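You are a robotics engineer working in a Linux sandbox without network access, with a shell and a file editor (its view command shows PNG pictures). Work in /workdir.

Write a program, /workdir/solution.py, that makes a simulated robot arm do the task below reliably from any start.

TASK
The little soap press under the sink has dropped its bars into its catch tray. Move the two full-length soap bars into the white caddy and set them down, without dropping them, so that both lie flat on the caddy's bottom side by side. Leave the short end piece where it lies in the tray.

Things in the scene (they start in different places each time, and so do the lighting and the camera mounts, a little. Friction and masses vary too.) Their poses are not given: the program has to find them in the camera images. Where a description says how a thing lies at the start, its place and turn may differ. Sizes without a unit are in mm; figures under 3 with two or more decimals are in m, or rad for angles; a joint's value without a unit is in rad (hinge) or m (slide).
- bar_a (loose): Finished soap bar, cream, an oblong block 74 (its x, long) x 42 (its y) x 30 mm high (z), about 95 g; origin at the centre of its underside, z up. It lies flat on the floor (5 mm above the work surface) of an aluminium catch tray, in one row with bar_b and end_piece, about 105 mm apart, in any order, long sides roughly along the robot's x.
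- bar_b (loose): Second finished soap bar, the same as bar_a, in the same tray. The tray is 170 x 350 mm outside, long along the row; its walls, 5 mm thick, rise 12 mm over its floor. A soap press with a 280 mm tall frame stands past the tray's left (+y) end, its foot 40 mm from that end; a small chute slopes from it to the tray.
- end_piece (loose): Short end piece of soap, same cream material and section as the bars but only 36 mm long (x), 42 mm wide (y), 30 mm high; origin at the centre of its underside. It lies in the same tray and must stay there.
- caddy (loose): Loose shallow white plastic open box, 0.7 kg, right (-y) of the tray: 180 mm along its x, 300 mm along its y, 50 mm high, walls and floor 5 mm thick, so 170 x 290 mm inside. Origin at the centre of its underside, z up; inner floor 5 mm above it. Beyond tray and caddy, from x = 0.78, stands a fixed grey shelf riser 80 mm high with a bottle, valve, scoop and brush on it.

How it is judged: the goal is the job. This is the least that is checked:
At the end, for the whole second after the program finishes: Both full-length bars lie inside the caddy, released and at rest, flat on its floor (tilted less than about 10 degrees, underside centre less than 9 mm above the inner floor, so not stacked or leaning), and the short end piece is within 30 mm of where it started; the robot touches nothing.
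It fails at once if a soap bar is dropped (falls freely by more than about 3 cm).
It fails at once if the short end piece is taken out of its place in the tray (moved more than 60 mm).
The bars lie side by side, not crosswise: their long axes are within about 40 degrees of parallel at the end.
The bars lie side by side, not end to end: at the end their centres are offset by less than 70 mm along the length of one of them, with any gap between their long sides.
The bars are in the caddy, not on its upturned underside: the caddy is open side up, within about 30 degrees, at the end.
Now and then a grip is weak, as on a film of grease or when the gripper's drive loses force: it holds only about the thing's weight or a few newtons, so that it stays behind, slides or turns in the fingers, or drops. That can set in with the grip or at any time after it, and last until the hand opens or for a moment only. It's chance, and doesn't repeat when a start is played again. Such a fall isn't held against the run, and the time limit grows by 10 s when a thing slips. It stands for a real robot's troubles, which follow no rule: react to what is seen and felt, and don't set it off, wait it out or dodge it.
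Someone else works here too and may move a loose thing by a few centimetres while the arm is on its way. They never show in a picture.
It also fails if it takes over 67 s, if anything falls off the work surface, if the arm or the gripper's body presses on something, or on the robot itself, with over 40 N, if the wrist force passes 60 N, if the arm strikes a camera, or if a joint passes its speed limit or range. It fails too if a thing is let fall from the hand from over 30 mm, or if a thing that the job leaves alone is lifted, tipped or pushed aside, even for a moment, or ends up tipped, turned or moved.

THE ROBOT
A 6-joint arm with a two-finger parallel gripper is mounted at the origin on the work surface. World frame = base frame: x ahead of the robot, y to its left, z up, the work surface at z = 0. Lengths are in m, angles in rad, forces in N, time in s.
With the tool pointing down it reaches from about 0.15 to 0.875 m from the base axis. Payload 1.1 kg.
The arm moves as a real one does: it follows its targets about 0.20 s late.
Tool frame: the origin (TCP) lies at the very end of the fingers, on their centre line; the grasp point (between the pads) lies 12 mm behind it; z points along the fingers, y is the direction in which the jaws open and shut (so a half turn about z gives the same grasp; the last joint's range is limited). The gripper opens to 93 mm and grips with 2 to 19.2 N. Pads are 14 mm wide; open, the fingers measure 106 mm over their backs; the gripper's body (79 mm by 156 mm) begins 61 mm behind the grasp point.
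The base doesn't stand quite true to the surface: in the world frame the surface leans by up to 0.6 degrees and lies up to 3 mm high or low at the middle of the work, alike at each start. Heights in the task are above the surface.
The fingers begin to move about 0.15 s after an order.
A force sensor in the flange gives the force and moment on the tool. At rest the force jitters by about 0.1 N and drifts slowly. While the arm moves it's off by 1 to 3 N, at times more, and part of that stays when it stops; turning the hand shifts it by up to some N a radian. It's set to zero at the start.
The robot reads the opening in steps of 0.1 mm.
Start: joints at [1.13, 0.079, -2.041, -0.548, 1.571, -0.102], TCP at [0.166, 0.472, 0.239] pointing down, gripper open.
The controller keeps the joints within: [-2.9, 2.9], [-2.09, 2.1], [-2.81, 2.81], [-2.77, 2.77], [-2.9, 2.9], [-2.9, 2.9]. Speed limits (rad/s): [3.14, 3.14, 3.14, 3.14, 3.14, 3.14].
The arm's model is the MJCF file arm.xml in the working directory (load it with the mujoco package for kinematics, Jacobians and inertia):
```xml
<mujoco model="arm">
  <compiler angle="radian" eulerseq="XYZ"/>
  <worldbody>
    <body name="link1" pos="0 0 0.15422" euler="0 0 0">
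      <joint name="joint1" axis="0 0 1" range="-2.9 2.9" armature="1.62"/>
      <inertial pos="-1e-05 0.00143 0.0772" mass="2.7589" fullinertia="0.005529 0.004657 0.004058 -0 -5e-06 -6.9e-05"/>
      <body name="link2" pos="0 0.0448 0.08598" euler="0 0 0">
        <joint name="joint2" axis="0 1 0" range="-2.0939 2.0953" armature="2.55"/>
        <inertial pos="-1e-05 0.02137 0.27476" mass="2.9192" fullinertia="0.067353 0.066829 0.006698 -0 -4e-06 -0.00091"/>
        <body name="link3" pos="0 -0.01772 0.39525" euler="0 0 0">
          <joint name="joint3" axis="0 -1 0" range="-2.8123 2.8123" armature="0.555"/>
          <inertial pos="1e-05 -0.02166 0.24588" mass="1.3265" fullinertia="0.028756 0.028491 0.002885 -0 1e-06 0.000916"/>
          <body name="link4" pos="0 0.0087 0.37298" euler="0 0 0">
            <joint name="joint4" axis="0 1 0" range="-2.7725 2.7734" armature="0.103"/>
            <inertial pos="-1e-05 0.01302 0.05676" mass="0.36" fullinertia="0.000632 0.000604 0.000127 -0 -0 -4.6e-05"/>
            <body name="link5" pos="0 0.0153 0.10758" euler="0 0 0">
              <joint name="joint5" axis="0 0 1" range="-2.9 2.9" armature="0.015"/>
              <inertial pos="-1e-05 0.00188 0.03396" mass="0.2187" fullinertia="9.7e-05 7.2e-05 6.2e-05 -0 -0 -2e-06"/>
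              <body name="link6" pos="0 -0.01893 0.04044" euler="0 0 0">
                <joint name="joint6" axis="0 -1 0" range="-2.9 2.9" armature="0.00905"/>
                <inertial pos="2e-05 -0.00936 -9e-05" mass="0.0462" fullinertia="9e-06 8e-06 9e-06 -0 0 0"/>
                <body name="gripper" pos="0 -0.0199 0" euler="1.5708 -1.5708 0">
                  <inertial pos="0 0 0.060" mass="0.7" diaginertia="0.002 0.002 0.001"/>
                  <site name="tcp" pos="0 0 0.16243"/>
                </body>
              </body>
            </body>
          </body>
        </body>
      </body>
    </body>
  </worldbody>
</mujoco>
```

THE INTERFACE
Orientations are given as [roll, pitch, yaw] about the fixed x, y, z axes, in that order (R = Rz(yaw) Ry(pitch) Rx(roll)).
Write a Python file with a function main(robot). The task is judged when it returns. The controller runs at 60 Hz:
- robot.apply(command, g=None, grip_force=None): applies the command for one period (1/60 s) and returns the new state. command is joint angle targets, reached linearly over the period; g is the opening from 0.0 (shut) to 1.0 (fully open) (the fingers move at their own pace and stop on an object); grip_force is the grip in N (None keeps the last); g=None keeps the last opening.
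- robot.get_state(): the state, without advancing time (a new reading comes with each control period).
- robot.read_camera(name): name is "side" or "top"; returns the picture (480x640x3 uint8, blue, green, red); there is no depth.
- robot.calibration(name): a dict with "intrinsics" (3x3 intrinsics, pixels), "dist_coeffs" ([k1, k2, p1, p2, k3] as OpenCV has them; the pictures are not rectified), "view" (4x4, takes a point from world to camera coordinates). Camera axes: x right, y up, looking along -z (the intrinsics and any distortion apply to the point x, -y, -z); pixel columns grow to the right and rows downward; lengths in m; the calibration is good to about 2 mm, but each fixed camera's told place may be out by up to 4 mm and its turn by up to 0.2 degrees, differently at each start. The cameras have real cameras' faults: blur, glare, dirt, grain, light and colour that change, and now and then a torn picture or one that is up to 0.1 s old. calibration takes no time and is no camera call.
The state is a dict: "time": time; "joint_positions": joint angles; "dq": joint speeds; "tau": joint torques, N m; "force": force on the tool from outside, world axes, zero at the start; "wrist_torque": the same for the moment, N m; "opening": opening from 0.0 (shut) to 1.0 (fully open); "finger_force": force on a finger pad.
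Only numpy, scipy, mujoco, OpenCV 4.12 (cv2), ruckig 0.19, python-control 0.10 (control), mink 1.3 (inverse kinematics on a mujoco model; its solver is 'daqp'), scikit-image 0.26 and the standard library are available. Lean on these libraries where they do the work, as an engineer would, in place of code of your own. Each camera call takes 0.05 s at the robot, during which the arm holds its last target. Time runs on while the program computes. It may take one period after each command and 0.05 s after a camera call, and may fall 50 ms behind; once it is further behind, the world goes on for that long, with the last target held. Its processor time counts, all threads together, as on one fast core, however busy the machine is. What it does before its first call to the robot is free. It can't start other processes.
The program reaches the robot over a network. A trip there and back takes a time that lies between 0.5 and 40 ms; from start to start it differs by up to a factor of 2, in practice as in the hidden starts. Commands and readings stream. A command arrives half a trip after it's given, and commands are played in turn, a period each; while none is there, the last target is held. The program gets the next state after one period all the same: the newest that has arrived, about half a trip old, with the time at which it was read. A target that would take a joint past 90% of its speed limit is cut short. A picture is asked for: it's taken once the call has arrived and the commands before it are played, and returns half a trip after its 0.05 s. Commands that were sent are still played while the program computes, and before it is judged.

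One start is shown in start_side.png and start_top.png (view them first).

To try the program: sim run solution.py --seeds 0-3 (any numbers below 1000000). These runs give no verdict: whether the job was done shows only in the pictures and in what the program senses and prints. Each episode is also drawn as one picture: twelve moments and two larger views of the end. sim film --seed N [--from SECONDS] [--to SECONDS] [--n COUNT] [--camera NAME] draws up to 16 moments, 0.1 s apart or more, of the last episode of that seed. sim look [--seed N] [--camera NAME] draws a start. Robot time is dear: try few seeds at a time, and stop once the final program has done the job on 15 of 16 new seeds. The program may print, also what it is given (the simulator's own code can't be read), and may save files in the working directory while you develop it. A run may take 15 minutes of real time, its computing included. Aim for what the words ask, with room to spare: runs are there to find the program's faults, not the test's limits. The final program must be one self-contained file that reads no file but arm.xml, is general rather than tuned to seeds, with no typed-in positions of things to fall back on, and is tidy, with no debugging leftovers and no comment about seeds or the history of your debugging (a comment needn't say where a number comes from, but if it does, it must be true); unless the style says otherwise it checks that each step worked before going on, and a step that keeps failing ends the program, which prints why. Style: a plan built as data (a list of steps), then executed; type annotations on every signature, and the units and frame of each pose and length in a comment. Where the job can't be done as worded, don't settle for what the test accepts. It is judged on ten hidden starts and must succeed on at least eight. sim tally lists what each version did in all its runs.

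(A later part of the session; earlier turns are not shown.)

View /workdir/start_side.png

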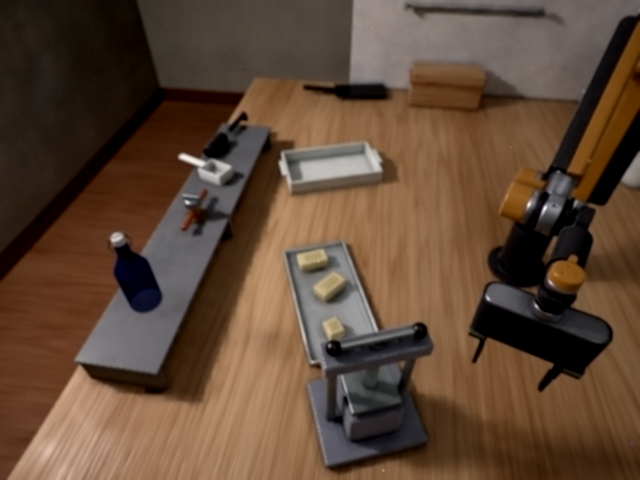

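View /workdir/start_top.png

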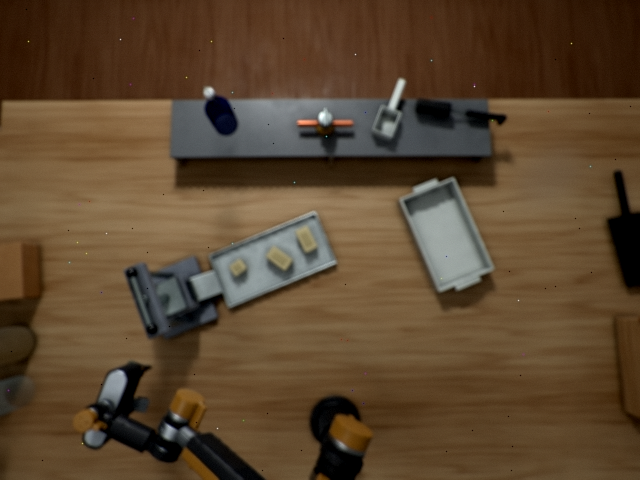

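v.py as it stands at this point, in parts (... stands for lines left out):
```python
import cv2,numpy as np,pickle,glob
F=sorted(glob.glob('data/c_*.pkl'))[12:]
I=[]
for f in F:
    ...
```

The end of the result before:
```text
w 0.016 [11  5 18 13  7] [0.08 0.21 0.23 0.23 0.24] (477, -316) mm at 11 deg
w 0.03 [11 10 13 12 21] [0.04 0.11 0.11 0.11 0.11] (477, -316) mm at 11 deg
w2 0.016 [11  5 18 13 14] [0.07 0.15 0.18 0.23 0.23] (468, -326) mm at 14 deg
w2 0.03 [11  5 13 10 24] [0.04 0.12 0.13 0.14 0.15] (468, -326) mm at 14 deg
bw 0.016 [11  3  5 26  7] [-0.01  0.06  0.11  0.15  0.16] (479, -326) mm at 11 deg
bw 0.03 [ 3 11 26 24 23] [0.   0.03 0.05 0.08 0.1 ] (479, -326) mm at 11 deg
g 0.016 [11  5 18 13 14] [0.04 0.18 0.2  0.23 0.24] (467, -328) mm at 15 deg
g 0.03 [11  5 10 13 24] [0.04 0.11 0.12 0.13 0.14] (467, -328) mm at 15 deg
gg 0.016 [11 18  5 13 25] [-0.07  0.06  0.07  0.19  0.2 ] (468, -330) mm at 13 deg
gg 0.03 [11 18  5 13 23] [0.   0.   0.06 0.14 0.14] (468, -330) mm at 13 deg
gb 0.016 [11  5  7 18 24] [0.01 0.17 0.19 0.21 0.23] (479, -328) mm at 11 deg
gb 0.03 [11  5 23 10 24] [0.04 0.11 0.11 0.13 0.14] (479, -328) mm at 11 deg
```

```bash
cd /workdir; cat > solution.py <<'E'
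"""Move the two full-length soap bars from the press's catch tray into the caddy.

Units and frames: lengths in m, angles in rad, forces in N, times in s. Every pose is in the
world (robot base) frame unless its comment names another frame.

The tray, the caddy and the soap are found by fitting the outlines of boxes of the known sizes
to both cameras' pictures. From that a plan is built as a list of steps. Each step checks its own
result; when one fails, the arm backs off, looks again and a new plan is built.
"""
from __future__ import annotations

from collections import Counter
from dataclasses import dataclass, field, replace
from typing import Any, Callable, Optional, Sequence

import cv2
import mink
import mujoco
import numpy as np
import ruckig

Array = np.ndarray
Size = tuple[float, float, float]  # m: length, width, height along a box's own x, y, z

# ---- The things (m)
BAR: Size = (0.074, 0.042, 0.030)
END_PIECE: Size = (0.042, 0.036, 0.030)
TRAY: Size = (0.350, 0.170, 0.017)   # its own +x points to the press
CADDY: Size = (0.300, 0.180, 0.050)
WALL = 0.005                         # thickness of the walls and floors of tray and caddy
PRESS_OFFSET = 0.315                 # from the tray's centre to the press's, along the tray's x
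PRESS_PARTS = (((0.060, 0.185, 0.065), 0.210),   # crossbeam and handle: size, height of underside
               ((0.110, 0.170, 0.140), 0.0))     # mould and posts

# ---- The hand and the arm (m)
FULL_OPENING = 0.093
FINGER_THICKNESS = 0.0065
FINGER_WIDTH = 0.014
BODY: Size = (0.079, 0.156, 0.070)   # the gripper's body, along the tool's x, y, z
BODY_START = 0.073                   # from the TCP back to that body
LINK_RADIUS = 0.045                  # for working out what the arm hides

# ---- Vision
CAMERA_WEIGHTS = {"top": 0.65, "side": 0.35}
MAP_ORIGIN = np.array([0.05, -0.95])  # m, world x, y of cell (0, 0) of the maps on the plane z = 0
MAP_SHAPE = (340, 680)                # cells along world x, y
MAP_CELL = 0.0025                     # m
EDGE_SOFTNESS = 0.15                  # step in log colour ratio that counts as a clear edge
BLANK_PENALTY = 0.15                  # cost of an outline point that is in view but shows no edge
MIN_EVIDENCE = 0.08                   # least outline score at which a thing counts as seen
NUDGE_RANGE = 0.066                   # m: how far around its last place a thing is sought

# ---- Motion
PERIOD = 1 / 60                       # s
TRAVEL_Z = 0.085                      # m, world: TCP height at which a held bar clears the caddy's rim
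LOOK_Z = 0.115                        # m, world: TCP height at which the side camera sees under the hand
OVER_PRESS_Z = 0.320                  # m, world: TCP height that clears the press
GRASP_HEIGHT = 0.008                  # m: TCP above the underside of a gripped bar
BAR_PITCH = 0.076                     # m: between the centres of the two bars in the caddy
GRIP_FORCE = 19.0                     # N
CONTACT_FORCE = 5.0                   # N: upward force on the hand that counts as a touch
MAX_FAILURES = 3                      # of any one step for any one bar


@dataclass(frozen=True)
class Pace:
    """Limits on the TCP's motion."""
    speed: float         # m/s
    acceleration: float  # m/s^2
    turn_rate: float     # rad/s, about world z


FREE = Pace(0.45, 1.2, 1.8)
LADEN = Pace(0.30, 0.6, 1.2)
CAREFUL = Pace(0.035, 0.4, 0.5)
FEELING = Pace(0.015, 0.4, 0.5)


class StepFailed(Exception):
    """A step did not have its intended result."""


# --------------------------------------------------------------------------- geometry

def rotation(yaw: float) -> Array:
    """The 2x2 matrix of a turn by yaw (rad) about z."""
    return np.array([[np.cos(yaw), -np.sin(yaw)], [np.sin(yaw), np.cos(yaw)]])


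def wrap_half_turn(angle: float) -> float:
    """The angle (rad) in [-pi/2, pi/2) that differs from the given one by whole half turns."""
    return (angle + np.pi / 2) % np.pi - np.pi / 2


def grid(*axes: Sequence[float]) -> Array:
    """Every combination of the axes' values, one per row."""
    return np.stack(np.meshgrid(*axes, indexing="ij"), axis=-1).reshape(-1, len(axes))


def span(half_range: float, step: float) -> Array:
    """Values a step apart from -half_range to half_range, zero included."""
    count = round(half_range / step)
    return np.arange(-count, count + 1) * step


@dataclass(frozen=True, eq=False)
class Box:
    """An upright box."""
    size: Size
    xy: Array          # m, world: centre
    yaw: float         # rad, world: direction of its length
    base: float = 0.0  # m, world: height of its underside

    @property
    def pose(self) -> Array:
        """World x, y (m) and yaw (rad)."""
        return np.array([*self.xy, self.yaw])

    @property
    def top(self) -> float:
        """World height (m) of its upper face."""
        return self.base + self.size[2]

    def at(self, pose: Array) -> Box:
        """The same box at world x, y (m) and yaw (rad)."""
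        return replace(self, xy=pose[:2].copy(), yaw=float(pose[2]))

    def to_world(self, points: Array) -> Array:
        """Points (m, x, y) from the box's frame to the world."""
        return np.asarray(points) @ rotation(self.yaw).T + self.xy

    def to_local(self, points: Array) -> Array:
        """Points (m, x, y) from the world to the box's frame."""
        return (np.asarray(points) - self.xy) @ rotation(self.yaw)

    def distance(self, points: Array) -> Array:
        """Distance (m) of world x, y points from the footprint, negative inside it."""
        beyond = np.abs(self.to_local(points)) - np.array(self.size[:2]) / 2
        return np.linalg.norm(np.maximum(beyond, 0), axis=-1) + np.minimum(beyond.max(axis=-1), 0)

    def footprint(self, grow: float = 0.0) -> Array:
        """The footprint's 4 corners (m, world x, y), with the sides moved out by grow (m)."""
        return self.to_world(grid((-1, 1), (-1, 1)) * (np.array(self.size[:2]) / 2 + grow))

    def corners(self, grow: float = 0.0) -> Array:
        """The 8 corners (m, world), the lower four first, with the sides moved out by grow (m)."""
        return np.vstack([np.c_[self.footprint(grow), np.full(4, z)] for z in (self.base, self.top)])

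    def room_in(self, container: Box) -> float:
        """Least distance (m) to a container's inner walls; negative if not wholly inside."""
        return float(-container.distance(self.footprint()).max() - WALL)

    def differs(self, other: Box, shift: float) -> bool:
        """Whether the other pose puts the centre, or by its turn the ends, over shift (m) away."""
        swing = abs(wrap_half_turn(self.yaw - other.yaw)) * (self.size[0] - self.size[1] / 2) / 2
        return bool(max(np.linalg.norm(self.xy - other.xy), swing) > shift)

    def __str__(self) -> str:
        return f"({self.xy[0] * 1e3:.0f}, {self.xy[1] * 1e3:.0f}) mm, {np.degrees(self.yaw) % 180:.0f} deg"


def press_parts(tray: Box) -> list[Box]:
    """Boxes around the tall parts of the press, which stands in line with the tray."""
    return [Box(size, tray.to_world([PRESS_OFFSET, 0.0]), tray.yaw, base) for size, base in PRESS_PARTS]


# --------------------------------------------------------------------------- vision

class Camera:
    """A fixed camera whose pictures are resampled onto a map of the plane z = 0."""

    def __init__(self, name: str, calibration: dict[str, Array]) -> None:
        view = np.asarray(calibration["view"])
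        self.name = name
        self.weight = CAMERA_WEIGHTS[name]
        self.centre = np.linalg.inv(view)[:3, 3]  # m, world
        self.bias = np.zeros(2)                   # m, world x, y: where it sees things less where they are
        coarse = np.array(MAP_SHAPE) // 4
        cells = grid(*(np.arange(n) * 4 + 1.5 for n in coarse))
        world = np.c_[MAP_ORIGIN + cells * MAP_CELL, np.zeros(len(cells))]
        seen = (world @ view[:3, :3].T + view[:3, 3]) * (1, -1, -1)
        pixels, _ = cv2.projectPoints(seen, np.zeros(3), np.zeros(3), np.asarray(calibration["intrinsics"]),
                                      np.asarray(calibration["dist_coeffs"]))
        self.pixels = cv2.resize(pixels.reshape(*coarse, 2).astype(np.float32), MAP_SHAPE[::-1])
        self.in_frame = np.all((self.pixels > 1) & (self.pixels < (638, 478)), axis=-1)

    def cells(self, xy: Array, z: Array) -> Array:
        """Map positions (column, row) at which world points (m) appear."""
        scale = (self.centre[2] / (self.centre[2] - z))[..., None]
        on_plane = self.centre[:2] + (xy + self.bias - self.centre[:2]) * scale
        return ((on_plane - MAP_ORIGIN) / MAP_CELL)[..., ::-1].astype(np.float32)

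    def silhouettes(self, solids: Sequence[Array]) -> Array:
        """A mask of the map cells covered by convex solids, each given by its corners (m, world)."""
        mask = np.zeros(MAP_SHAPE, np.uint8)
        for corners in solids:
            hull = cv2.convexHull(self.cells(corners[:, :2], corners[:, 2]))
            cv2.fillConvexPoly(mask, hull.round().astype(np.int32), 1)
        return mask > 0

    def view(self, frames: Sequence[Array], arm_solids: Sequence[Array]) -> View:
        """Merge three frames by a median, which drops a bad one; arm_solids are corners (m, world)."""
        maps, white = [], []
        for frame in frames:
            flat = cv2.remap(cv2.medianBlur(frame, 3), self.pixels, None, cv2.INTER_LINEAR)
            planes = cv2.split(flat)
            damping = 0.5 * float(np.median(flat[::8, ::8, 1])) + 5  # keeps shadows from dominating
            blue, green, red = (1.5 * cv2.log(plane.astype(np.float32) + damping) for plane in planes)
            clipped = (planes[1] > 250) & (planes[0] < 248)  # warmer than the picture can show
            layers = np.stack([red - blue + np.float32(0.15) * clipped, green - red])
            maps.append(layers - np.median(layers[:, ::8, ::8], axis=(1, 2), keepdims=True))
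            white.append(planes[0] > 250)
        first, second, third = maps
        median = np.maximum(np.minimum(first, second), np.minimum(np.maximum(first, second), third))
        warmth, greenness = (cv2.GaussianBlur(plane, (0, 0), 0.8) for plane in median)
        return View(self, warmth, greenness, np.sum(white, axis=0) > 1, self.silhouettes(arm_solids))


@dataclass(frozen=True, eq=False)
class Cue:
    """One camera's map in which the thing sought is higher than its surroundings."""
    camera: Camera
    layers: Array  # per cell: the value; 1 if it is in clear view; 1 if it is blown out


@dataclass(frozen=True, eq=False)
class View:
    """One camera's look at the scene, as maps relative to the wooden surface's colour."""
    camera: Camera
    warmth: Array      # log(red / blue)
    greenness: Array   # log(green / red)
    blown_out: Array   # mask
    hidden: Array      # mask of the cells behind the arm

    def cue(self, value: Array, excluded: Array) -> Cue:
        """A cue from a map, less what the arm and the excluded mask cover."""
        clear = self.camera.in_frame & ~(self.hidden | excluded)
        return Cue(self.camera, cv2.merge([layer.astype(np.float32) for layer in (value, clear, self.blown_out)]))

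    def container_cue(self, occluders: Sequence[Box] = ()) -> Cue:
        """The tray and the caddy are less warm in colour than the wood."""
        return self.cue(-self.warmth, self.camera.silhouettes([box.corners() for box in occluders]))

    def soap_cue(self, tray: Box, caddy: Box) -> Cue:
        """Soap is warmer than the tray and the caddy, and greener than the wood around them."""
        silhouettes = self.camera.silhouettes
        inside = silhouettes([box.corners(-0.007)[4:] for box in (tray, caddy)])
        rims = silhouettes([box.corners(0.009) for box in (tray, caddy)]) & ~inside
        value = np.where(inside, self.warmth - np.median(self.warmth[inside]), 1.5 * self.greenness)
        return self.cue(value, rims | silhouettes([box.corners() for box in press_parts(tray)]))


def outline_points(size: Size, per_side: int) -> tuple[Array, Array]:
    """Points (m, box frame) on a box's four sides and their outward normals, each as x + iy."""
    along = np.linspace(-0.8, 0.8, 2 * per_side)
    across = np.linspace(-0.7, 0.7, per_side)
    if size in (TRAY, CADDY):  # the chute and the handles cover the middle of the ends
        across = np.sign(across) * (0.55 + 0.4 * np.abs(across))
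    on_sides, on_ends = grid(along, (-1, 1)), grid((-1, 1), across)
    points = np.vstack([on_sides, on_ends]) @ (size[0] / 2, 1j * size[1] / 2)
    return points, np.concatenate([1j * on_sides[:, 1], on_ends[:, 0]])


def outline_score(cues: Sequence[Cue], box: Box, poses: Array, reach: float,
                  per_side: int = 6) -> tuple[Array, Array]:
    """Per pose (world x, y, yaw): the evidence for the box's outline, and the share of it in view.

    The cue is compared at reach (m) inside and outside the outline. A side that faces the
    camera shows its lower edge in the outline, any other side its upper edge.
    """
    points, normals = outline_points(box.size, per_side)
    turn = np.exp(1j * poses[:, 2:])
    points, normals = poses[:, :1] + 1j * poses[:, 1:2] + turn * points, turn * normals
    evidence, in_view = [], []
    for cue in cues:
        facing = ((complex(*cue.camera.centre[:2]) - points) * normals.conj()).real > 0
        z = np.where(facing, box.base, box.top)
        inner, outer = (cv2.remap(cue.layers, cue.camera.cells(p[..., None].view(float), z), None, cv2.INTER_LINEAR)
                        for p in (points - reach * normals, points + reach * normals))
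        step = inner[..., 0] - outer[..., 0]
        clear = inner[..., 1] * outer[..., 1] * (1 - inner[..., 2] * outer[..., 2])
        evidence.append((clear * (step / np.hypot(step, EDGE_SOFTNESS) - BLANK_PENALTY)).mean(axis=1))
        in_view.append(clear.mean(axis=1))
    weights = [cue.camera.weight for cue in cues]
    return np.average(evidence, axis=0, weights=weights), np.average(in_view, axis=0, weights=weights)


@dataclass(frozen=True, eq=False)
class Fit:
    """A box fitted to the pictures."""
    box: Box
    evidence: float  # up to 0.85 for a sharp outline that is wholly in view
    in_view: float   # share of the outline


def refine(cues: Sequence[Cue], box: Box, step: float) -> Fit:
    """The best fit near a box's pose; step (m) is the first search step."""
    while True:
        turn = step / (box.size[0] / 2)
        poses = box.pose + grid(span(2 * step, step), span(2 * step, step), span(2 * turn, turn))
        evidence, in_view = outline_score(cues, box, poses, max(1.5 * step, 0.005))
        best = evidence.argmax()
        box = box.at(poses[best])
        if step < 0.0007:
            return Fit(box, float(evidence[best]), float(in_view[best]))
        step /= 2.2


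def search(cues: Sequence[Cue], like: Box, places: Array, yaws: Array, step: float) -> Fit:
    """The best fit over places (m, world x, y), which lie step (m) apart, and yaws (rad, world)."""
    poses = np.c_[np.repeat(places, len(yaws), axis=0), np.tile(yaws, len(places))]
    chunks = np.array_split(poses, len(poses) // 2000 + 1)
    rough = np.concatenate([outline_score(cues, like, chunk, step, per_side=2)[0] for chunk in chunks])
    leaders = poses[np.argsort(-rough)[:200]]
    evidence, _ = outline_score(cues, like, leaders, step)
    return refine(cues, like.at(leaders[evidence.argmax()]), step / 2)


def search_soap(cues: Sequence[Cue], like: Box, places: Array) -> Fit:
    """The best fit of a piece of soap, at any yaw, over places (m, world x, y) 6 mm apart."""
    return search(cues, like, places, np.radians(np.arange(0, 180, 15)), 0.006)


def find_containers(views: Sequence[View]) -> tuple[Box, Box]:
    """Search the whole work area for the tray and then, past its right end, for the caddy."""
    step = 0.016                                                               # m
    places = grid(np.arange(0.24, 0.76, step), np.arange(-0.66, 0.56, step))   # m, world
    cues = [view.container_cue() for view in views]
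    tray = search(cues, Box(TRAY, np.zeros(2), 0.0), places, np.radians(np.arange(40, 141, 10)), step)
    tray = refine([view.container_cue(press_parts(tray.box)) for view in views], tray.box, 0.003)
    places = places[(places[:, 1] < tray.box.xy[1] - TRAY[0] / 2) & (tray.box.distance(places) > CADDY[1] / 2)]
    if tray.evidence < MIN_EVIDENCE or not len(places):
        raise StepFailed("the tray is not to be seen")
    caddy = search(cues, Box(CADDY, np.zeros(2), 0.0), places, np.radians(np.arange(0, 180, 10)), step)
    if caddy.evidence < MIN_EVIDENCE:
        raise StepFailed("the caddy is not to be seen")
    return tray.box, caddy.box


def find_soap(cues: Sequence[Cue], tray: Box) -> list[Box]:
    """Search the tray for the two bars and the end piece; returns them in that order."""
    places = tray.to_world(grid(span(TRAY[0] / 2 - 0.025, 0.006), span(TRAY[1] / 2 - 0.025, 0.006)))
    shapes = [Box(size, tray.xy, 0.0, WALL) for size in (BAR, END_PIECE)]
    fits = []  # per piece: its best fit as a bar and its best fit as the end piece
    for _ in range(3):
        found = max((search_soap(cues, like, places) for like in shapes), key=lambda fit: fit.evidence)
        near = np.linalg.norm(places - found.box.xy, axis=1) < 0.03
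        fits.append([search_soap(cues, like, places[near]) for like in shapes])
        places = places[~near & (fits[-1][0].box.distance(places) > 0.012)]
    fits.sort(key=lambda pair: pair[1].evidence - pair[0].evidence)
    chosen = [fits[0][0], fits[1][0], fits[2][1]]
    if min(fit.evidence for fit in chosen) < MIN_EVIDENCE:
        raise StepFailed("the three pieces of soap are not all to be seen")
    return [fit.box for fit in chosen]


def align_cameras(cues: Sequence[Cue], pieces: Sequence[Box]) -> None:
    """Set the cameras' biases so that both put the pieces at the weighted mean of their estimates."""
    fits = [[refine([cue], piece, 0.003) for cue in cues] for piece in pieces]
    gaps = [second.box.xy - first.box.xy for first, second in fits
            if min(first.evidence, second.evidence) > 2 * MIN_EVIDENCE]
    if gaps:
        gap = np.median(gaps, axis=0)  # m, world
        first, second = (cue.camera for cue in cues)
        first.bias, second.bias = first.bias - second.weight * gap, second.bias + first.weight * gap


# --------------------------------------------------------------------------- the arm

class Arm:
    """Straight moves of the TCP, tool pointing down. A TCP pose is world x, y, z (m) and yaw (rad)."""

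    def __init__(self, robot: Any) -> None:
        self.robot = robot
        self.model = mujoco.MjModel.from_xml_path("arm.xml")
        self.kinematics = mink.Configuration(self.model)
        self.task = mink.FrameTask("tcp", "site", position_cost=1.0, orientation_cost=0.3)
        self.limits = [mink.ConfigurationLimit(self.model)]
        self.state = robot.get_state()
        self.joints = np.array(self.state["joint_positions"])  # rad: the last targets
        self.target = self.tcp(self.joints)                    # TCP pose of those targets

    @property
    def pose(self) -> Array:
        """The measured TCP pose."""
        return self.tcp(self.state["joint_positions"])

    @property
    def opening(self) -> float:
        """The measured gap (m) between the pads."""
        return self.state["opening"] * FULL_OPENING

    def tcp(self, joints: Array) -> Array:
        """The TCP pose at the joint angles (rad); its yaw is continuous over the joints' range."""
        self.kinematics.update(np.asarray(joints))
        return np.array([*self.kinematics.data.site("tcp").xpos, joints[0] - joints[5]])

    def solve(self, pose: Array, joints: Array, iterations: int = 2) -> Array:
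        """Joint angles (rad) for a TCP pose, starting from the given ones."""
        self.kinematics.update(joints)
        self.task.set_target(mink.SE3.from_rotation_and_translation(
            mink.SO3.from_rpy_radians(np.pi, 0.0, pose[3]), pose[:3]))
        for _ in range(iterations):
            velocity = mink.solve_ik(self.kinematics, [self.task], 1.0, "daqp", damping=1e-6, limits=self.limits)
            self.kinematics.integrate_inplace(velocity, 1.0)
        return self.kinematics.q

    def nearest_yaw(self, xy: Array, yaw: float) -> float:
        """Of the yaws (rad) half turns from the given one, the nearest the wrist allows at xy (m, world)."""
        bearing = np.arctan2(xy[1], xy[0])
        options = bearing + wrap_half_turn(yaw - bearing) + np.array([-np.pi, 0.0, np.pi])
        options = options[np.abs(options - bearing) < 2.5]
        return float(options[np.abs(options - self.target[3]).argmin()])

    def solids(self, joints: Array, holding: bool) -> list[Array]:
        """Corners (m, world) of convex solids around the arm, the hand and any bar in it."""
        x, y, z, yaw = self.tcp(joints)
        chain = [self.kinematics.data.body(name).xpos for name in ("link2", "link3", "link4", "link6", "gripper")]
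        cube = grid(*[(-LINK_RADIUS, LINK_RADIUS)] * 3)
        hand = Box(BODY, np.array([x, y]), yaw, z + BODY_START)
        boxes = [hand] + [Box((0.02, 0.016, BODY_START), hand.to_world([0.0, side * (self.opening / 2 + 0.006)]), yaw, z)
                          for side in (-1, 1)]
        if holding:
            boxes.append(Box((0.09, 0.08, 0.04), hand.xy, yaw, z - 0.015))
        return [np.vstack([a + cube, b + cube]) for a, b in zip(chain, chain[1:])] + [b.corners(0.004) for b in boxes]

    def tick(self) -> None:
        """Command the target pose for one period."""
        self.joints = self.solve(self.target, self.joints)
        self.state = self.robot.apply(self.joints)

    def wait(self, duration: float, until: Callable[[], bool] = lambda: False) -> bool:
        """Hold the target for up to duration (s); True if the condition came true first."""
        for _ in range(round(duration / PERIOD)):
            self.tick()
            if until():
                return True
        return False

    def move(self, goal: Array, pace: Pace, until: Callable[[], bool] = lambda: False) -> bool:
        """Run the target along a line to a TCP pose; True if the condition stopped it on the way."""
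        start, change = self.target, np.asarray(goal) - self.target
        length = max(np.linalg.norm(change[:3]), abs(change[3]) * pace.speed / pace.turn_rate, 1e-6)  # m
        request, path = ruckig.InputParameter(1), ruckig.Trajectory(1)
        request.current_position, request.target_position = [0.0], [length]
        request.max_velocity, request.max_acceleration = [pace.speed], [pace.acceleration]
        request.max_jerk = [10 * pace.acceleration]
        ruckig.Ruckig(1).calculate(request, path)
        for time in np.arange(PERIOD, path.duration + PERIOD, PERIOD):
            self.target = start + change * path.at_time(min(time, path.duration))[0][0] / length
            self.tick()
            if until():
                return True
        return False

    def move_z(self, z: float, pace: Pace, until: Callable[[], bool] = lambda: False) -> bool:
        """Move straight up or down to a world height (m)."""
        return self.move(np.array([*self.target[:2], z, self.target[3]]), pace, until)

    def settle(self) -> None:
        """Wait until the arm has caught up with its target and is still."""
        def arrived() -> bool:
            return np.abs(self.state["dq"]).max() < 0.02 and np.linalg.norm((self.pose - self.target)[:3]) < 0.003
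        if not self.wait(0.8, arrived) and np.linalg.norm((self.pose - self.target)[:3]) > 0.008:
            raise StepFailed("the arm did not reach its target")

    def lower_until_touch(self, z: float, pace: Pace) -> bool:
        """Go down to a world height (m); on a touch, stay where it was felt and return True."""
        forces = [self.state["force"][2]]

        def touched() -> bool:
            forces.append(self.state["force"][2])
            return np.mean(forces[-2:]) - np.median(forces[-30:]) > CONTACT_FORCE
        if not (self.move_z(z, pace, touched) or self.wait(0.25, touched)):
            return False
        self.move_z(self.pose[2], FREE)
        return True

    def order_opening(self, width: float) -> None:
        """Start the fingers towards a gap (m)."""
        self.state = self.robot.apply(self.joints, float(np.clip(width / FULL_OPENING, 0, 1)), GRIP_FORCE)

    def wait_for_fingers(self) -> None:
        """Wait until the fingers have had their order and stopped."""
        self.wait(0.25)
        gaps = []

        def stopped() -> bool:
            gaps.append(self.opening)
            return len(gaps) > 6 and np.ptp(gaps[-6:]) < 0.0003
        self.wait(1.5, stopped)


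# --------------------------------------------------------------------------- where to grip and to put

@dataclass
class Scene:
    """What is known of the things."""
    tray: Box
    caddy: Box
    pieces: list[Box]                             # the two bars, then the end piece
    held: Optional[int] = None                    # the bar in the hand
    lost: set[int] = field(default_factory=set)   # bars that left the hand and are yet to be found

    def neighbours(self, index: int) -> list[Box]:
        """The other pieces that lie at a known place."""
        return [piece for i, piece in enumerate(self.pieces) if i not in (index, self.held, *self.lost)]

    def stowed(self, index: int) -> bool:
        """Whether a bar lies flat inside the caddy."""
        bar = self.pieces[index]
        return index not in (self.held, *self.lost) and bar.size == BAR and bar.room_in(self.caddy) > -0.004

    def floor_under(self, xy: Array) -> float:
        """World height (m) of whatever supports a thing at xy (m, world)."""
        return WALL if min(self.tray.distance(xy), self.caddy.distance(xy)) < 0 else 0.0


@dataclass(frozen=True, eq=False)
class Grasp:
    """A grip on a bar from above."""
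    xy: Array         # m, world: TCP
    yaw: float        # rad, world: TCP
    height: float     # m: TCP above the bar's underside
    turn: float       # rad: the hand's yaw less the bar's
    width: float      # m: the bar between the pads
    opening: float    # m: gap between the pads on the way down
    clearance: float  # m: least distance of a finger from anything on the way down
    merit: float      # m: that clearance, less allowances for an awkward grip


def choose_grasp(scene: Scene, index: int) -> Grasp:
    """The grip that keeps the fingers furthest from the bar, its neighbours and the walls."""
    bar = scene.pieces[index]
    finger = grid(span(FINGER_WIDTH / 2, FINGER_WIDTH / 2), (0.0, FINGER_THICKNESS + 0.002))  # m, from a pad's middle
    low, high = GRASP_HEIGHT, TRAY[2] + 0.005 - bar.base
    options = []
    for turn, width, handicap in ((0.0, bar.size[1], 0.0), (np.pi / 2, bar.size[0], 0.003)):
        for gap, along, across in grid(np.arange(0.005, 0.018, 0.002), span(0.012, 0.006), span(0.004, 0.002)):
            opening = min(width + 2 * gap, FULL_OPENING)
            hand = Box(BODY, Box(BODY, bar.xy, bar.yaw + turn).to_world([along, across]), bar.yaw + turn)
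            one_side = finger + (0.0, opening / 2)
            tips = hand.to_world(np.vstack([one_side, -one_side]))
            to_caddy, to_tray = (np.abs(box.distance(tips) + WALL / 2).min() - WALL / 2
                                 for box in (scene.caddy, scene.tray))
            free = min([(opening - width) / 2 - abs(across), to_caddy]
                       + [piece.distance(tips).min() for piece in scene.neighbours(index)])
            cost = handicap + 0.25 * abs(along) + 0.05 * abs(across)
            for height, clearance, extra in ((low, min(free, to_tray), 0.0), (high, free, 0.006)):
                options.append(Grasp(hand.xy, hand.yaw, height, turn, width, opening, clearance,
                                     clearance - cost - extra))
    return max(options, key=lambda grasp: grasp.merit)


def slot_beside(bar: Box, caddy: Box) -> Optional[Box]:
    """A place in the caddy parallel to and abreast of a bar, if there is room for one."""
    offsets = grid(span(0.02, 0.01), (-BAR_PITCH, BAR_PITCH))  # m, the bar's frame
    slots = [replace(bar, xy=xy) for xy in bar.to_world(offsets)]
    merits = [min(slot.room_in(caddy), 0.035) - 0.3 * abs(offset[0]) - 0.01 * np.linalg.norm(slot.xy - caddy.xy)
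              for slot, offset in zip(slots, offsets)]
    best = slots[int(np.argmax(merits))]
    return best if best.room_in(caddy) > 0.02 else None


def choose_slot(scene: Scene, index: int) -> Box:
    """Where a bar is to lie: beside the other if that is stowed, else crosswise by the caddy's middle."""
    caddy = scene.caddy
    beside = slot_beside(scene.pieces[1 - index], caddy) if scene.stowed(1 - index) else None
    if beside is not None:
        return beside
    places = caddy.to_world([(-BAR_PITCH / 2, 0.0), (BAR_PITCH / 2, 0.0)])
    taken = scene.pieces[1 - index].xy
    return Box(BAR, max(places, key=lambda xy: np.linalg.norm(xy - taken)), caddy.yaw + np.pi / 2, WALL)


def side_by_side(first: Box, second: Box) -> bool:
    """Whether two bars are near parallel and abreast."""
    return bool(abs(wrap_half_turn(first.yaw - second.yaw)) < np.radians(22)
                and abs(first.to_local(second.xy)[0]) < 0.035)


# --------------------------------------------------------------------------- the steps

class Job:
    """The steps of the job. Each takes a bar's index and raises StepFailed if it did not work."""

    def __init__(self, robot: Any) -> None:
        self.robot = robot
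        self.arm = Arm(robot)
        self.cameras = [Camera(name, robot.calibration(name)) for name in CAMERA_WEIGHTS]
        self.scene: Optional[Scene] = None
        self.grasp: Optional[Grasp] = None
        self.slot: Optional[Box] = None

    def report(self, message: str) -> None:
        print(f"{self.arm.state['time']:5.1f} s  {message}")

    # ---- seeing

    def take_views(self) -> list[View]:
        """Look through both cameras, with the arm at rest."""
        self.arm.settle()
        rounds = [[self.robot.read_camera(camera.name) for camera in self.cameras] for _ in range(3)]
        holding = self.scene is not None and self.scene.held is not None
        solids = self.arm.solids(self.arm.state["joint_positions"], holding)
        return [camera.view(frames, solids) for camera, frames in zip(self.cameras, zip(*rounds))]

    def track_caddy(self, views: Sequence[View]) -> None:
        """Follow the caddy if it has been moved; the bars in it go with it."""
        scene, old = self.scene, self.scene.caddy
        cues = [view.container_cue() for view in views]
        places = old.xy + grid(span(NUDGE_RANGE, 0.011), span(NUDGE_RANGE, 0.011))
        fit = search(cues, old, places, old.yaw + span(0.5, 0.1), 0.011)
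        if fit.evidence > max(MIN_EVIDENCE, 1.15 * refine(cues, old, 0.002).evidence) and fit.box.differs(old, 0.008):
            scene.caddy = fit.box
            self.report(f"the caddy has moved to {fit.box}")
            for index, piece in enumerate(scene.pieces):
                if old.distance(piece.xy) < 0:
                    xy = fit.box.to_world(old.to_local(piece.xy))
                    scene.pieces[index] = replace(piece, xy=xy, yaw=piece.yaw + fit.box.yaw - old.yaw)

    def search_around(self, cues: Sequence[Cue], index: int, like: Box, radius: float) -> Fit:
        """The best fit of a piece within radius (m) of where it is thought to be, off the other pieces."""
        places = like.xy + grid(span(radius, 0.006), span(radius, 0.006))
        for other in self.scene.neighbours(index):
            places = places[other.distance(places) > 0.012]
        box = search_soap(cues, like, places).box
        return refine(cues, replace(box, base=self.scene.floor_under(box.xy)), 0.0015)

    def track_piece(self, cues: Sequence[Cue], index: int, remeasure: bool) -> bool:
        """Update a piece's pose if it has moved, or anyway if remeasure is set; True if it has moved."""
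        old = self.scene.pieces[index]
        stay, best = refine(cues, old, 0.0015), self.search_around(cues, index, old, NUDGE_RANGE)
        moved = (best.evidence > max(MIN_EVIDENCE, 1.25 * stay.evidence) and best.evidence > 0.25 * best.in_view
                 and best.box.differs(old, 0.007))
        if moved:
            self.scene.pieces[index] = best.box
            self.report(f"piece {index} has moved to {best.box}")
        elif remeasure and stay.in_view > 0.6 and stay.evidence > MIN_EVIDENCE:
            self.scene.pieces[index] = stay.box
        return moved

    def find_lost(self, cues: Sequence[Cue], index: int) -> None:
        """Find a bar that left the hand, near where it was last held."""
        fit = self.search_around(cues, index, self.scene.pieces[index], 0.15)
        if fit.evidence < 1.5 * MIN_EVIDENCE:
            raise StepFailed(f"bar {index} left the hand and is not to be seen")
        self.scene.pieces[index] = fit.box
        self.scene.lost.discard(index)
        self.report(f"bar {index} found at {fit.box}")

    def update_scene(self, indices: Sequence[int], remeasure: bool) -> bool:
        """Look, and update the caddy and the given pieces; True if one of those pieces has moved."""
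        views = self.take_views()
        self.track_caddy(views)
        scene = self.scene
        cues = [view.soap_cue(scene.tray, scene.caddy) for view in views]
        moved = [self.track_piece(cues, i, remeasure) for i in indices if i not in (scene.held, *scene.lost)]
        for index in scene.lost.intersection(indices):
            self.find_lost(cues, index)
        return any(moved)

    # ---- moving about

    def press_distance(self, xy: Array) -> Array:
        """Distance (m) of world x, y points from the tall parts of the press."""
        return np.min([part.distance(xy) for part in press_parts(self.scene.tray)], axis=0)

    def travel(self, goal: Array) -> None:
        """Take the empty hand to a TCP pose, over the press if the straight way passes near it."""
        arm = self.arm
        distances = self.press_distance(np.linspace(arm.target[:2], goal[:2], 30))
        if distances.min() < min(0.15, distances[0] - 0.002, distances[-1] - 0.002):
            arm.move_z(OVER_PRESS_Z, FREE)
            arm.move(np.array([*goal[:2], OVER_PRESS_Z, goal[3]]), FREE)
        arm.move(goal, FREE)

    def lookout(self, subject: Box, yaw: float) -> Array:
        """A TCP pose near a subject, at about a yaw (rad), from which the arm hides least of it."""
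        arm = self.arm
        points = subject.to_world(grid(*(np.linspace(-0.5, 0.5, 5) * length for length in subject.size[:2])))
        cells = [camera.cells(points, np.full(len(points), 0.02)) for camera in self.cameras]
        best, least = arm.target, np.inf
        for radius, angle in grid((0.17, 0.25), np.radians(np.arange(60, 301, 30))):
            xy = subject.xy + radius * np.array([np.cos(angle), np.sin(angle)])
            if not 0.36 < np.linalg.norm(xy) < 0.78 or xy[0] > 0.66 or self.press_distance(xy) < 0.15:
                continue
            pose = np.array([*xy, LOOK_Z, arm.nearest_yaw(xy, yaw)])
            guess = np.array([np.arctan2(xy[1], xy[0]), *arm.joints[1:5], np.arctan2(xy[1], xy[0]) - pose[3]])
            solids = arm.solids(arm.solve(pose, guess, 5), False)
            hidden = sum(camera.weight * cv2.remap(camera.silhouettes(solids).view(np.uint8), at[None], None,
                                                   cv2.INTER_NEAREST).mean() for camera, at in zip(self.cameras, cells))
            cost = hidden + 0.2 * (radius + np.linalg.norm(xy - arm.target[:2]))
            if cost < least:
                best, least = pose, cost
        return best

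    def grip_is_good(self) -> bool:
        return abs(self.arm.opening - self.grasp.width) < 0.006

    def move_laden(self, index: int, goal: Array, pace: Pace = LADEN) -> None:
        """Move to a TCP pose with a bar, keeping track of where it was last held."""
        def note_place() -> bool:
            if self.arm.opening > self.grasp.width - 0.002:
                x, y, _, yaw = self.arm.pose
                self.scene.pieces[index] = self.scene.pieces[index].at(np.array([x, y, yaw - self.grasp.turn]))
            return False
        self.arm.move(goal, pace, note_place)
        self.check_grip(index)

    def check_grip(self, index: int) -> None:
        if self.arm.opening < BAR[2] - 0.005:
            self.scene.held = None
            self.scene.lost.add(index)
            raise StepFailed("the bar slipped out of the hand")

    def over_slot(self, index: int, z: float) -> Array:
        """Choose the held bar's slot; returns the TCP pose over it at a world height z (m)."""
        self.slot = choose_slot(self.scene, index)
        return np.array([*self.slot.xy, z, self.arm.nearest_yaw(self.slot.xy, self.slot.yaw + self.grasp.turn)])

    # ---- steps

    def survey(self, _: int) -> None:
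        """Find everything."""
        views = self.take_views()
        tray, caddy = find_containers(views)
        cues = [view.soap_cue(tray, caddy) for view in views]
        pieces = find_soap(cues, tray)
        align_cameras(cues, pieces)
        self.scene = Scene(tray, caddy, [refine(cues, piece, 0.002).box for piece in pieces])
        self.report(f"tray {tray}; caddy {caddy}; bars and end piece: " + "; ".join(map(str, self.scene.pieces)))

    def approach(self, index: int) -> None:
        """Stop short of the bar, where both cameras see it, and measure everything afresh."""
        bar = self.scene.pieces[index]
        self.arm.order_opening(FULL_OPENING)
        self.travel(self.lookout(Box((0.16, 0.12, 0.0), bar.xy, self.scene.tray.yaw), bar.yaw))
        self.update_scene(range(3), remeasure=True)

    def hover(self, index: int) -> None:
        """Go over the bar and check that it and its neighbours still lie as they did."""
        grasp = self.grasp = choose_grasp(self.scene, index)
        if grasp.clearance < 0.002:
            raise StepFailed("there is no room for the fingers beside the bar")
        self.arm.order_opening(grasp.opening)
        self.travel(np.array([*grasp.xy, LOOK_Z, self.arm.nearest_yaw(grasp.xy, grasp.yaw)]))
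        near = [i for i, piece in enumerate(self.scene.pieces) if np.linalg.norm(piece.xy - grasp.xy) < 0.15]
        if self.update_scene(near, remeasure=False):
            raise StepFailed("the soap was moved")

    def descend(self, index: int) -> None:
        """Lower the open fingers around the bar."""
        bar = self.scene.pieces[index]
        in_caddy = self.scene.caddy.distance(bar.xy) < 0.06
        self.arm.move_z(max(bar.top, CADDY[2] * in_caddy) + 0.01, FREE)
        self.arm.settle()
        touched = self.arm.lower_until_touch(bar.base + self.grasp.height, CAREFUL)
        if touched and self.arm.pose[2] > bar.top - 0.014:
            raise StepFailed("a finger landed on something")
        if touched:
            self.arm.move_z(self.arm.target[2] + 0.002, FREE)

    def grip(self, index: int) -> None:
        """Close on the bar and check its width."""
        self.arm.order_opening(0.0)
        self.arm.wait_for_fingers()
        if not self.grip_is_good():
            raise StepFailed(f"the fingers closed to {self.arm.opening * 1e3:.0f} mm, which is not the bar")
        self.scene.held = index

    def lift(self, index: int) -> None:
        """Raise the bar clear of the walls."""
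        self.move_laden(index, np.array([*self.arm.target[:2], TRAVEL_Z, self.arm.target[3]]))
        self.arm.settle()
        self.check_grip(index)

    def carry(self, index: int) -> None:
        """Take the bar over its slot, around the end piece rather than over it."""
        goal, start = self.over_slot(index, TRAVEL_Z), self.arm.target
        end_piece = self.scene.pieces[2]
        if end_piece.distance(np.linspace(start[:2], goal[:2], 60)).min() < 0.03:
            sides = [end_piece.xy + side * rotation(self.scene.tray.yaw)[:, 1] for side in (-0.11, 0.11)]
            sides = [xy for xy in sides if np.linalg.norm(xy) > 0.34 and xy[0] < 0.68]
            via = min(sides, key=lambda xy: np.linalg.norm(xy - start[:2]) + np.linalg.norm(goal[:2] - xy))
            self.move_laden(index, np.array([*via, TRAVEL_Z, start[3]]))
        self.move_laden(index, goal)

    def aim(self, index: int) -> None:
        """Look at the caddy again and follow it until the slot stays put."""
        for _ in range(MAX_FAILURES):
            before = self.slot
            self.update_scene([1 - index], remeasure=False)
            self.move_laden(index, self.over_slot(index, TRAVEL_Z))
            if not self.slot.differs(before, 0.008):
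                return
        raise StepFailed("the caddy does not stay put")

    def set_down(self, index: int) -> None:
        """Lower the bar until it is felt to stand on the caddy's floor."""
        arm = self.arm
        floor_z = WALL + self.grasp.height  # m, world: TCP height expected at the touch
        touched = (arm.lower_until_touch(floor_z + 0.012, replace(CAREFUL, speed=0.05))
                   or arm.lower_until_touch(floor_z - 0.012, FEELING))
        self.check_grip(index)
        if not touched:
            raise StepFailed("the caddy's floor was not felt")
        if arm.target[2] > floor_z + 0.022:
            raise StepFailed("the bar landed on something above the caddy's floor")

    def release(self, index: int) -> None:
        """Open the fingers a little and raise the hand."""
        self.arm.order_opening(self.grasp.width + 0.02)
        self.arm.wait_for_fingers()
        if self.arm.opening < self.grasp.width + 0.008:
            raise StepFailed("the fingers did not open")
        self.scene.pieces[index], self.scene.held = self.slot, None
        self.arm.move_z(LOOK_Z, LADEN)

    def inspect(self, _: int) -> None:
        """Stand clear of the caddy and check the result."""
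        self.travel(self.lookout(replace(self.scene.caddy, size=(0.2, 0.16, 0.0)), self.arm.target[3]))
        self.update_scene(range(3), remeasure=True)
        if bars_to_move(self.scene):
            raise StepFailed("the bars do not lie side by side in the caddy")
        self.report("both bars lie in the caddy: " + "; ".join(map(str, self.scene.pieces[:2])))

    def back_off(self) -> None:
        """After a failed step: let go of anything not properly held and raise the hand."""
        if self.scene is None or self.arm.target[2] > LOOK_Z - 0.001:
            return
        if self.scene.held is None:
            self.arm.order_opening(self.grasp.opening)
            self.arm.wait_for_fingers()
        self.arm.move_z(LOOK_Z if self.scene.held is None else TRAVEL_Z, LADEN)


# --------------------------------------------------------------------------- the plan

@dataclass(frozen=True)
class Step:
    """One step of the plan."""
    action: Callable[[Job, int], None]
    bar: int = -1  # index of the bar it deals with, if any

    def __str__(self) -> str:
        return self.action.__name__ + (f" bar {self.bar}" if self.bar >= 0 else "")


PICK = (Job.approach, Job.hover, Job.descend, Job.grip, Job.lift)
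PLACE = (Job.carry, Job.aim, Job.set_down, Job.release)


def bars_to_move(scene: Scene) -> list[int]:
    """The bars still to be moved, in order: a held or lost one, then the one with more room around it."""
    def ease(index: int) -> tuple[bool, float, float]:
        return (index in (scene.held, *scene.lost), min(choose_grasp(scene, index).merit, 0.011),
                -float(np.linalg.norm(scene.pieces[index].xy - scene.caddy.xy)))
    stowed = [i for i in (0, 1) if scene.stowed(i)]
    if len(stowed) == 2 and side_by_side(*scene.pieces[:2]):
        return []
    anchors = [i for i in stowed if slot_beside(scene.pieces[i], scene.caddy) is not None]
    if anchors:
        return [1 - max(anchors, key=lambda i: scene.pieces[i].room_in(scene.caddy))]
    return sorted((0, 1), key=lambda i: (i == scene.held, i in stowed, ease(i)), reverse=True)


def build_plan(scene: Optional[Scene]) -> list[Step]:
    """The steps that remain, given what is known."""
    if scene is None:
        return [Step(Job.survey)]
    if scene.lost:
        return [Step(Job.approach, index) for index in scene.lost]
    plan = []
    for index in bars_to_move(scene):
        plan += [Step(action, index) for action in (PLACE if index == scene.held else PICK + PLACE)]
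    return plan + [Step(Job.inspect)]


def main(robot: Any) -> None:
    """Build and execute plans until the result has been inspected or a step keeps failing."""
    cv2.setNumThreads(1)
    job = Job(robot)
    failures: Counter[Step] = Counter()
    while True:
        for step in build_plan(job.scene):
            try:
                step.action(job, step.bar)
            except StepFailed as failure:
                job.report(f"{step} failed: {failure}")
                failures[step] += 1
                job.back_off()
                if failures[step] >= MAX_FAILURES:
                    job.report(f"giving up: {step} failed {MAX_FAILURES} times")
                    return
                break
            if step.action is Job.inspect:
                return
E
cat > mkdev.py <<'E'
s=open('solution.py').read()
s+='''

_main=main
import pickle,time as _t,traceback
class _P:
    def __init__(s,r): s.r=r;s.log=[];s.im=[];s.ev=[]
    def get_state(s): return s.r.get_state()
    def calibration(s,n): return s.r.calibration(n)
    def apply(s,q,g=None,f=None):
        st=s.r.apply(q,g,f);s.log.append((np.array(q),st));return st
    def read_camera(s,n):
        i=s.r.read_camera(n);s.im.append((n,s.r.get_state(),i));return i
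def main(robot):
    global PICK,PLACE
    p=_P(robot)
    def wrap(f):
        def g(job,i):
            try: f(job,i)
            finally:
                a=job.arm;p.ev.append((f.__name__,i,a.state['time'],job.scene and [(b.size,b.pose,b.base) for b in [job.scene.tray,job.scene.caddy]+job.scene.pieces]))
                print('   %.1f %s %d'%(a.state['time'],f.__name__,i),(a.pose[:3]*1e3).round(1),'err',((a.pose-a.target)*1e3).round(1),'op %.1f'%(a.opening*1e3),'F',np.round(a.state['force'],1),
                  ('clr %.1f turn %.1f h %.0f'%(job.grasp.clearance*1e3,job.grasp.turn,job.grasp.height*1e3)) if f.__name__=='hover' else '')
        g.__name__=f.__name__;return g
    for f in PICK+PLACE+(Job.survey,Job.inspect): setattr(Job,f.__name__,wrap(f))
    PICK=tuple(getattr(Job,f.__name__) for f in PICK);PLACE=tuple(getattr(Job,f.__name__) for f in PLACE)
    try: _main(p)
    except Exception: traceback.print_exc()
    f='data/r_%d.pkl'%_t.time_ns()
    pickle.dump(dict(log=p.log,im=p.im,ev=p.ev,cal={n:robot.calibration(n) for n in('top','side')}),open(f,'wb'));print(f)
'''
open('dev.py','w').write(s)
E
python mkdev.py
cat > off.py <<'E'
import pickle,glob,time,sys
from solution import *
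cv2.setNumThreads(1)
for k,f in enumerate(sorted(glob.glob('data/c_*.pkl'))):
    d=pickle.load(open(f,'rb'));t=time.time()
    views=[Camera(n,d['cal'][n]).view(d[n],[]) for n in CAMERA_WEIGHTS]
    tray,caddy=find_containers(views)
    cues=[v.soap_cue(tray,caddy) for v in views]
    P=find_soap(cues,tray);align_cameras(cues,P);F=[refine(cues,p,.002) for p in P]
    sc=Scene(tray,caddy,[f.box for f in F]);t1=time.time();G=[choose_grasp(sc,i) for i in(0,1)]
    print(k,'%.1f %.2f'%(t1-t,time.time()-t1),tray,caddy,'%.2f'%refine([v.container_cue() for v in views],caddy,.002).evidence,[(str(f.box),round(f.evidence,2)) for f in F],(cues[1].camera.bias*1e3).round(),[(round(g.clearance*1e3),round(g.turn),g.height) for g in G])
E
OMP_NUM_THREADS=1 python off.py
```

```text
0 0.9 0.10 (616, 292) mm, 115 deg (612, -184) mm, 126 deg 0.71 [('(622, 287) mm, 1 deg', 0.67), ('(583, 375) mm, 167 deg', 0.68), ('(653, 198) mm, 94 deg', 0.63)] [-1.  0.] [(15, 0, 0.008), (17, 0, 0.008)]
1 0.8 0.10 (585, 254) mm, 74 deg (581, -233) mm, 37 deg 0.72 [('(584, 350) mm, 83 deg', 0.69), ('(589, 244) mm, 168 deg', 0.69), ('(564, 158) mm, 79 deg', 0.68)] [1. 0.] [(17, 0, 0.017), (17, 0, 0.008)]
2 0.9 0.12 (544, 174) mm, 75 deg (575, -310) mm, 103 deg 0.69 [('(554, 185) mm, 7 deg', 0.44), ('(525, 95) mm, 33 deg', 0.5), ('(582, 270) mm, 63 deg', 0.61)] [-5. -1.] [(17, 0, 0.008), (17, 0, 0.008)]
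3 0.9 0.08 (526, 358) mm, 84 deg (525, -271) mm, 103 deg 0.66 [('(543, 458) mm, 132 deg', 0.68), ('(525, 249) mm, 175 deg', 0.6), ('(527, 354) mm, 84 deg', 0.65)] [ 2. -5.] [(17, 0, 0.008), (15, 0, 0.008)]
4 0.7 0.08 (535, 330) mm, 90 deg (584, -310) mm, 157 deg 0.75 [('(521, 246) mm, 171 deg', 0.67), ('(525, 425) mm, 133 deg', 0.66), ('(546, 332) mm, 88 deg', 0.64)] [-1.  3.] [(17, 0, 0.008), (17, 0, 0.008)]
5 0.8 0.10 (516, 211) mm, 100 deg (503, -317) mm, 154 deg 0.52 [('(518, 99) mm, 0 deg', 0.62), ('(501, 190) mm, 169 deg', 0.64), ('(495, 316) mm, 105 deg', 0.61)] [-3. -0.] [(15, 0, 0.008), (17, 0, 0.008)]
6 0.8 0.08 (524, 183) mm, 82 deg (553, -204) mm, 157 deg 0.71 [('(537, 164) mm, 178 deg', 0.65), ('(547, 279) mm, 29 deg', 0.64), ('(526, 75) mm, 70 deg', 0.65)] [2. 0.] [(17, 0, 0.008), (17, 0, 0.008)]
7 0.7 0.09 (432, 235) mm, 62 deg (597, -146) mm, 116 deg 0.72 [('(490, 321) mm, 164 deg', 0.68), ('(444, 237) mm, 110 deg', 0.7), ('(380, 148) mm, 69 deg', 0.68)] [2. 0.] [(17, 0, 0.008), (17, 0, 0.008)]
8 0.9 0.09 (419, 226) mm, 98 deg (466, -272) mm, 101 deg 0.70 [('(414, 292) mm, 3 deg', 0.7), ('(423, 204) mm, 3 deg', 0.69), ('(446, 121) mm, 92 deg', 0.68)] [-1. -4.] [(17, 0, 0.008), (16, 0, 0.008)]
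9 0.8 0.12 (457, 116) mm, 74 deg (547, -233) mm, 4 deg 0.64 [('(472, 107) mm, 110 deg', 0.53), ('(428, 20) mm, 170 deg', 0.45), ('(474, 225) mm, 86 deg', 0.55)] [-6.  3.] [(17, 0, 0.008), (17, 0, 0.008)]
10 0.8 0.10 (481, 144) mm, 60 deg (453, -237) mm, 152 deg 0.74 [('(489, 141) mm, 162 deg', 0.68), ('(527, 232) mm, 5 deg', 0.69), ('(429, 49) mm, 78 deg', 0.68)] [0. 2.] [(17, 0, 0.008), (17, 0, 0.008)]
11 0.8 0.10 (475, 146) mm, 81 deg (476, -318) mm, 11 deg 0.26 [('(488, 219) mm, 177 deg', 0.55), ('(460, 55) mm, 73 deg', 0.4), ('(491, 143) mm, 91 deg', 0.54)] [ 4. -4.] [(13, 0, 0.008), (17, 0, 0.008)]
12 0.8 0.10 (579, 213) mm, 106 deg (515, -282) mm, 6 deg 0.64 [('(571, 209) mm, 36 deg', 0.67), ('(553, 309) mm, 17 deg', 0.6), ('(601, 106) mm, 105 deg', 0.65)] [-3. -3.] [(17, 0, 0.008), (17, 0, 0.008)]
13 0.8 0.10 (440, 214) mm, 81 deg (582, -242) mm, 113 deg 0.65 [('(422, 123) mm, 13 deg', 0.64), ('(450, 221) mm, 157 deg', 0.66), ('(457, 322) mm, 99 deg', 0.64)] [-1.  0.] [(17, 0, 0.008), (17, 0, 0.008)]
14 0.8 0.10 (456, 229) mm, 65 deg (619, -217) mm, 115 deg 0.69 [('(430, 146) mm, 143 deg', 0.65), ('(510, 312) mm, 46 deg', 0.62), ('(469, 226) mm, 64 deg', 0.63)] [ 0. -1.] [(17, 0, 0.008), (17, 0, 0.008)]
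15 0.8 0.09 (514, 323) mm, 119 deg (522, -342) mm, 157 deg 0.63 [('(529, 306) mm, 39 deg', 0.68), ('(455, 397) mm, 112 deg', 0.71), ('(571, 227) mm, 117 deg', 0.68)] [ 2. -3.] [(17, 0, 0.008), (17, 0, 0.008)]
16 0.9 0.11 (507, 342) mm, 116 deg (483, -370) mm, 169 deg 0.64 [('(450, 435) mm, 33 deg', 0.66), ('(548, 274) mm, 41 deg', 0.63), ('(493, 340) mm, 134 deg', 0.64)] [ 3. -2.] [(15, 0, 0.008), (17, 0, 0.008)]
17 0.8 0.10 (530, 298) mm, 80 deg (459, -151) mm, 76 deg 0.72 [('(552, 401) mm, 20 deg', 0.7), ('(513, 195) mm, 149 deg', 0.69), ('(527, 305) mm, 81 deg', 0.68)] [ 2. -4.] [(17, 0, 0.008), (17, 0, 0.008)]
18 0.7 0.08 (517, 275) mm, 101 deg (478, -313) mm, 146 deg 0.64 [('(510, 353) mm, 16 deg', 0.52), ('(515, 170) mm, 86 deg', 0.48), ('(514, 270) mm, 71 deg', 0.52)] [4. 2.] [(17, 0, 0.008), (15, 0, 0.008)]
19 0.8 0.09 (602, 249) mm, 89 deg (508, -258) mm, 70 deg 0.67 [('(593, 143) mm, 4 deg', 0.67), ('(618, 331) mm, 175 deg', 0.68), ('(612, 244) mm, 73 deg', 0.68)] [ 4. -6.] [(17, 0, 0.008), (17, 0, 0.008)]
20 0.8 0.09 (473, 276) mm, 77 deg (404, -277) mm, 46 deg 0.71 [('(476, 257) mm, 0 deg', 0.63), ('(472, 355) mm, 169 deg', 0.65), ('(453, 177) mm, 82 deg', 0.62)] [-4. -4.] [(15, 0, 0.008), (17, 0, 0.008)]
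21 0.8 0.10 (580, 278) mm, 105 deg (421, -210) mm, 179 deg 0.71 [('(573, 282) mm, 12 deg', 0.68), ('(572, 379) mm, 114 deg', 0.68), ('(605, 171) mm, 117 deg', 0.66)] [ 1. -1.] [(15, 0, 0.008), (16, 0, 0.008)]
22 0.8 0.10 (594, 264) mm, 90 deg (436, -288) mm, 84 deg 0.68 [('(586, 155) mm, 162 deg', 0.7), ('(610, 263) mm, 177 deg', 0.7), ('(595, 368) mm, 98 deg', 0.7)] [0. 0.] [(15, 0, 0.008), (17, 0, 0.008)]
23 0.8 0.09 (552, 293) mm, 83 deg (614, -328) mm, 54 deg 0.67 [('(557, 193) mm, 106 deg', 0.66), ('(570, 404) mm, 176 deg', 0.67), ('(558, 293) mm, 75 deg', 0.65)] [-2. -0.] [(17, 0, 0.008), (13, 0, 0.008)]
24 0.8 0.10 (453, 284) mm, 82 deg (465, -341) mm, 21 deg 0.68 [('(462, 283) mm, 171 deg', 0.7), ('(445, 206) mm, 174 deg', 0.7), ('(480, 379) mm, 82 deg', 0.71)] [ 3. -7.] [(13, 0, 0.008), (13, 0, 0.008)]
25 0.8 0.09 (540, 364) mm, 126 deg (432, -198) mm, 54 deg 0.62 [('(499, 440) mm, 40 deg', 0.56), ('(601, 288) mm, 54 deg', 0.53), ('(544, 367) mm, 107 deg', 0.53)] [ 0. -2.] [(16, 0, 0.008), (17, 0, 0.008)]
26 0.8 0.10 (521, 98) mm, 97 deg (464, -234) mm, 178 deg 0.69 [('(540, 82) mm, 4 deg', 0.66), ('(516, 191) mm, 165 deg', 0.56), ('(520, -10) mm, 100 deg', 0.63)] [0. 0.] [(17, 0, 0.008), (17, 0, 0.008)]
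27 0.7 0.09 (540, 168) mm, 85 deg (568, -270) mm, 18 deg 0.64 [('(522, 76) mm, 144 deg', 0.66), ('(562, 277) mm, 164 deg', 0.59), ('(536, 174) mm, 84 deg', 0.66)] [-3.  3.] [(17, 0, 0.008), (15, 0, 0.008)]
```

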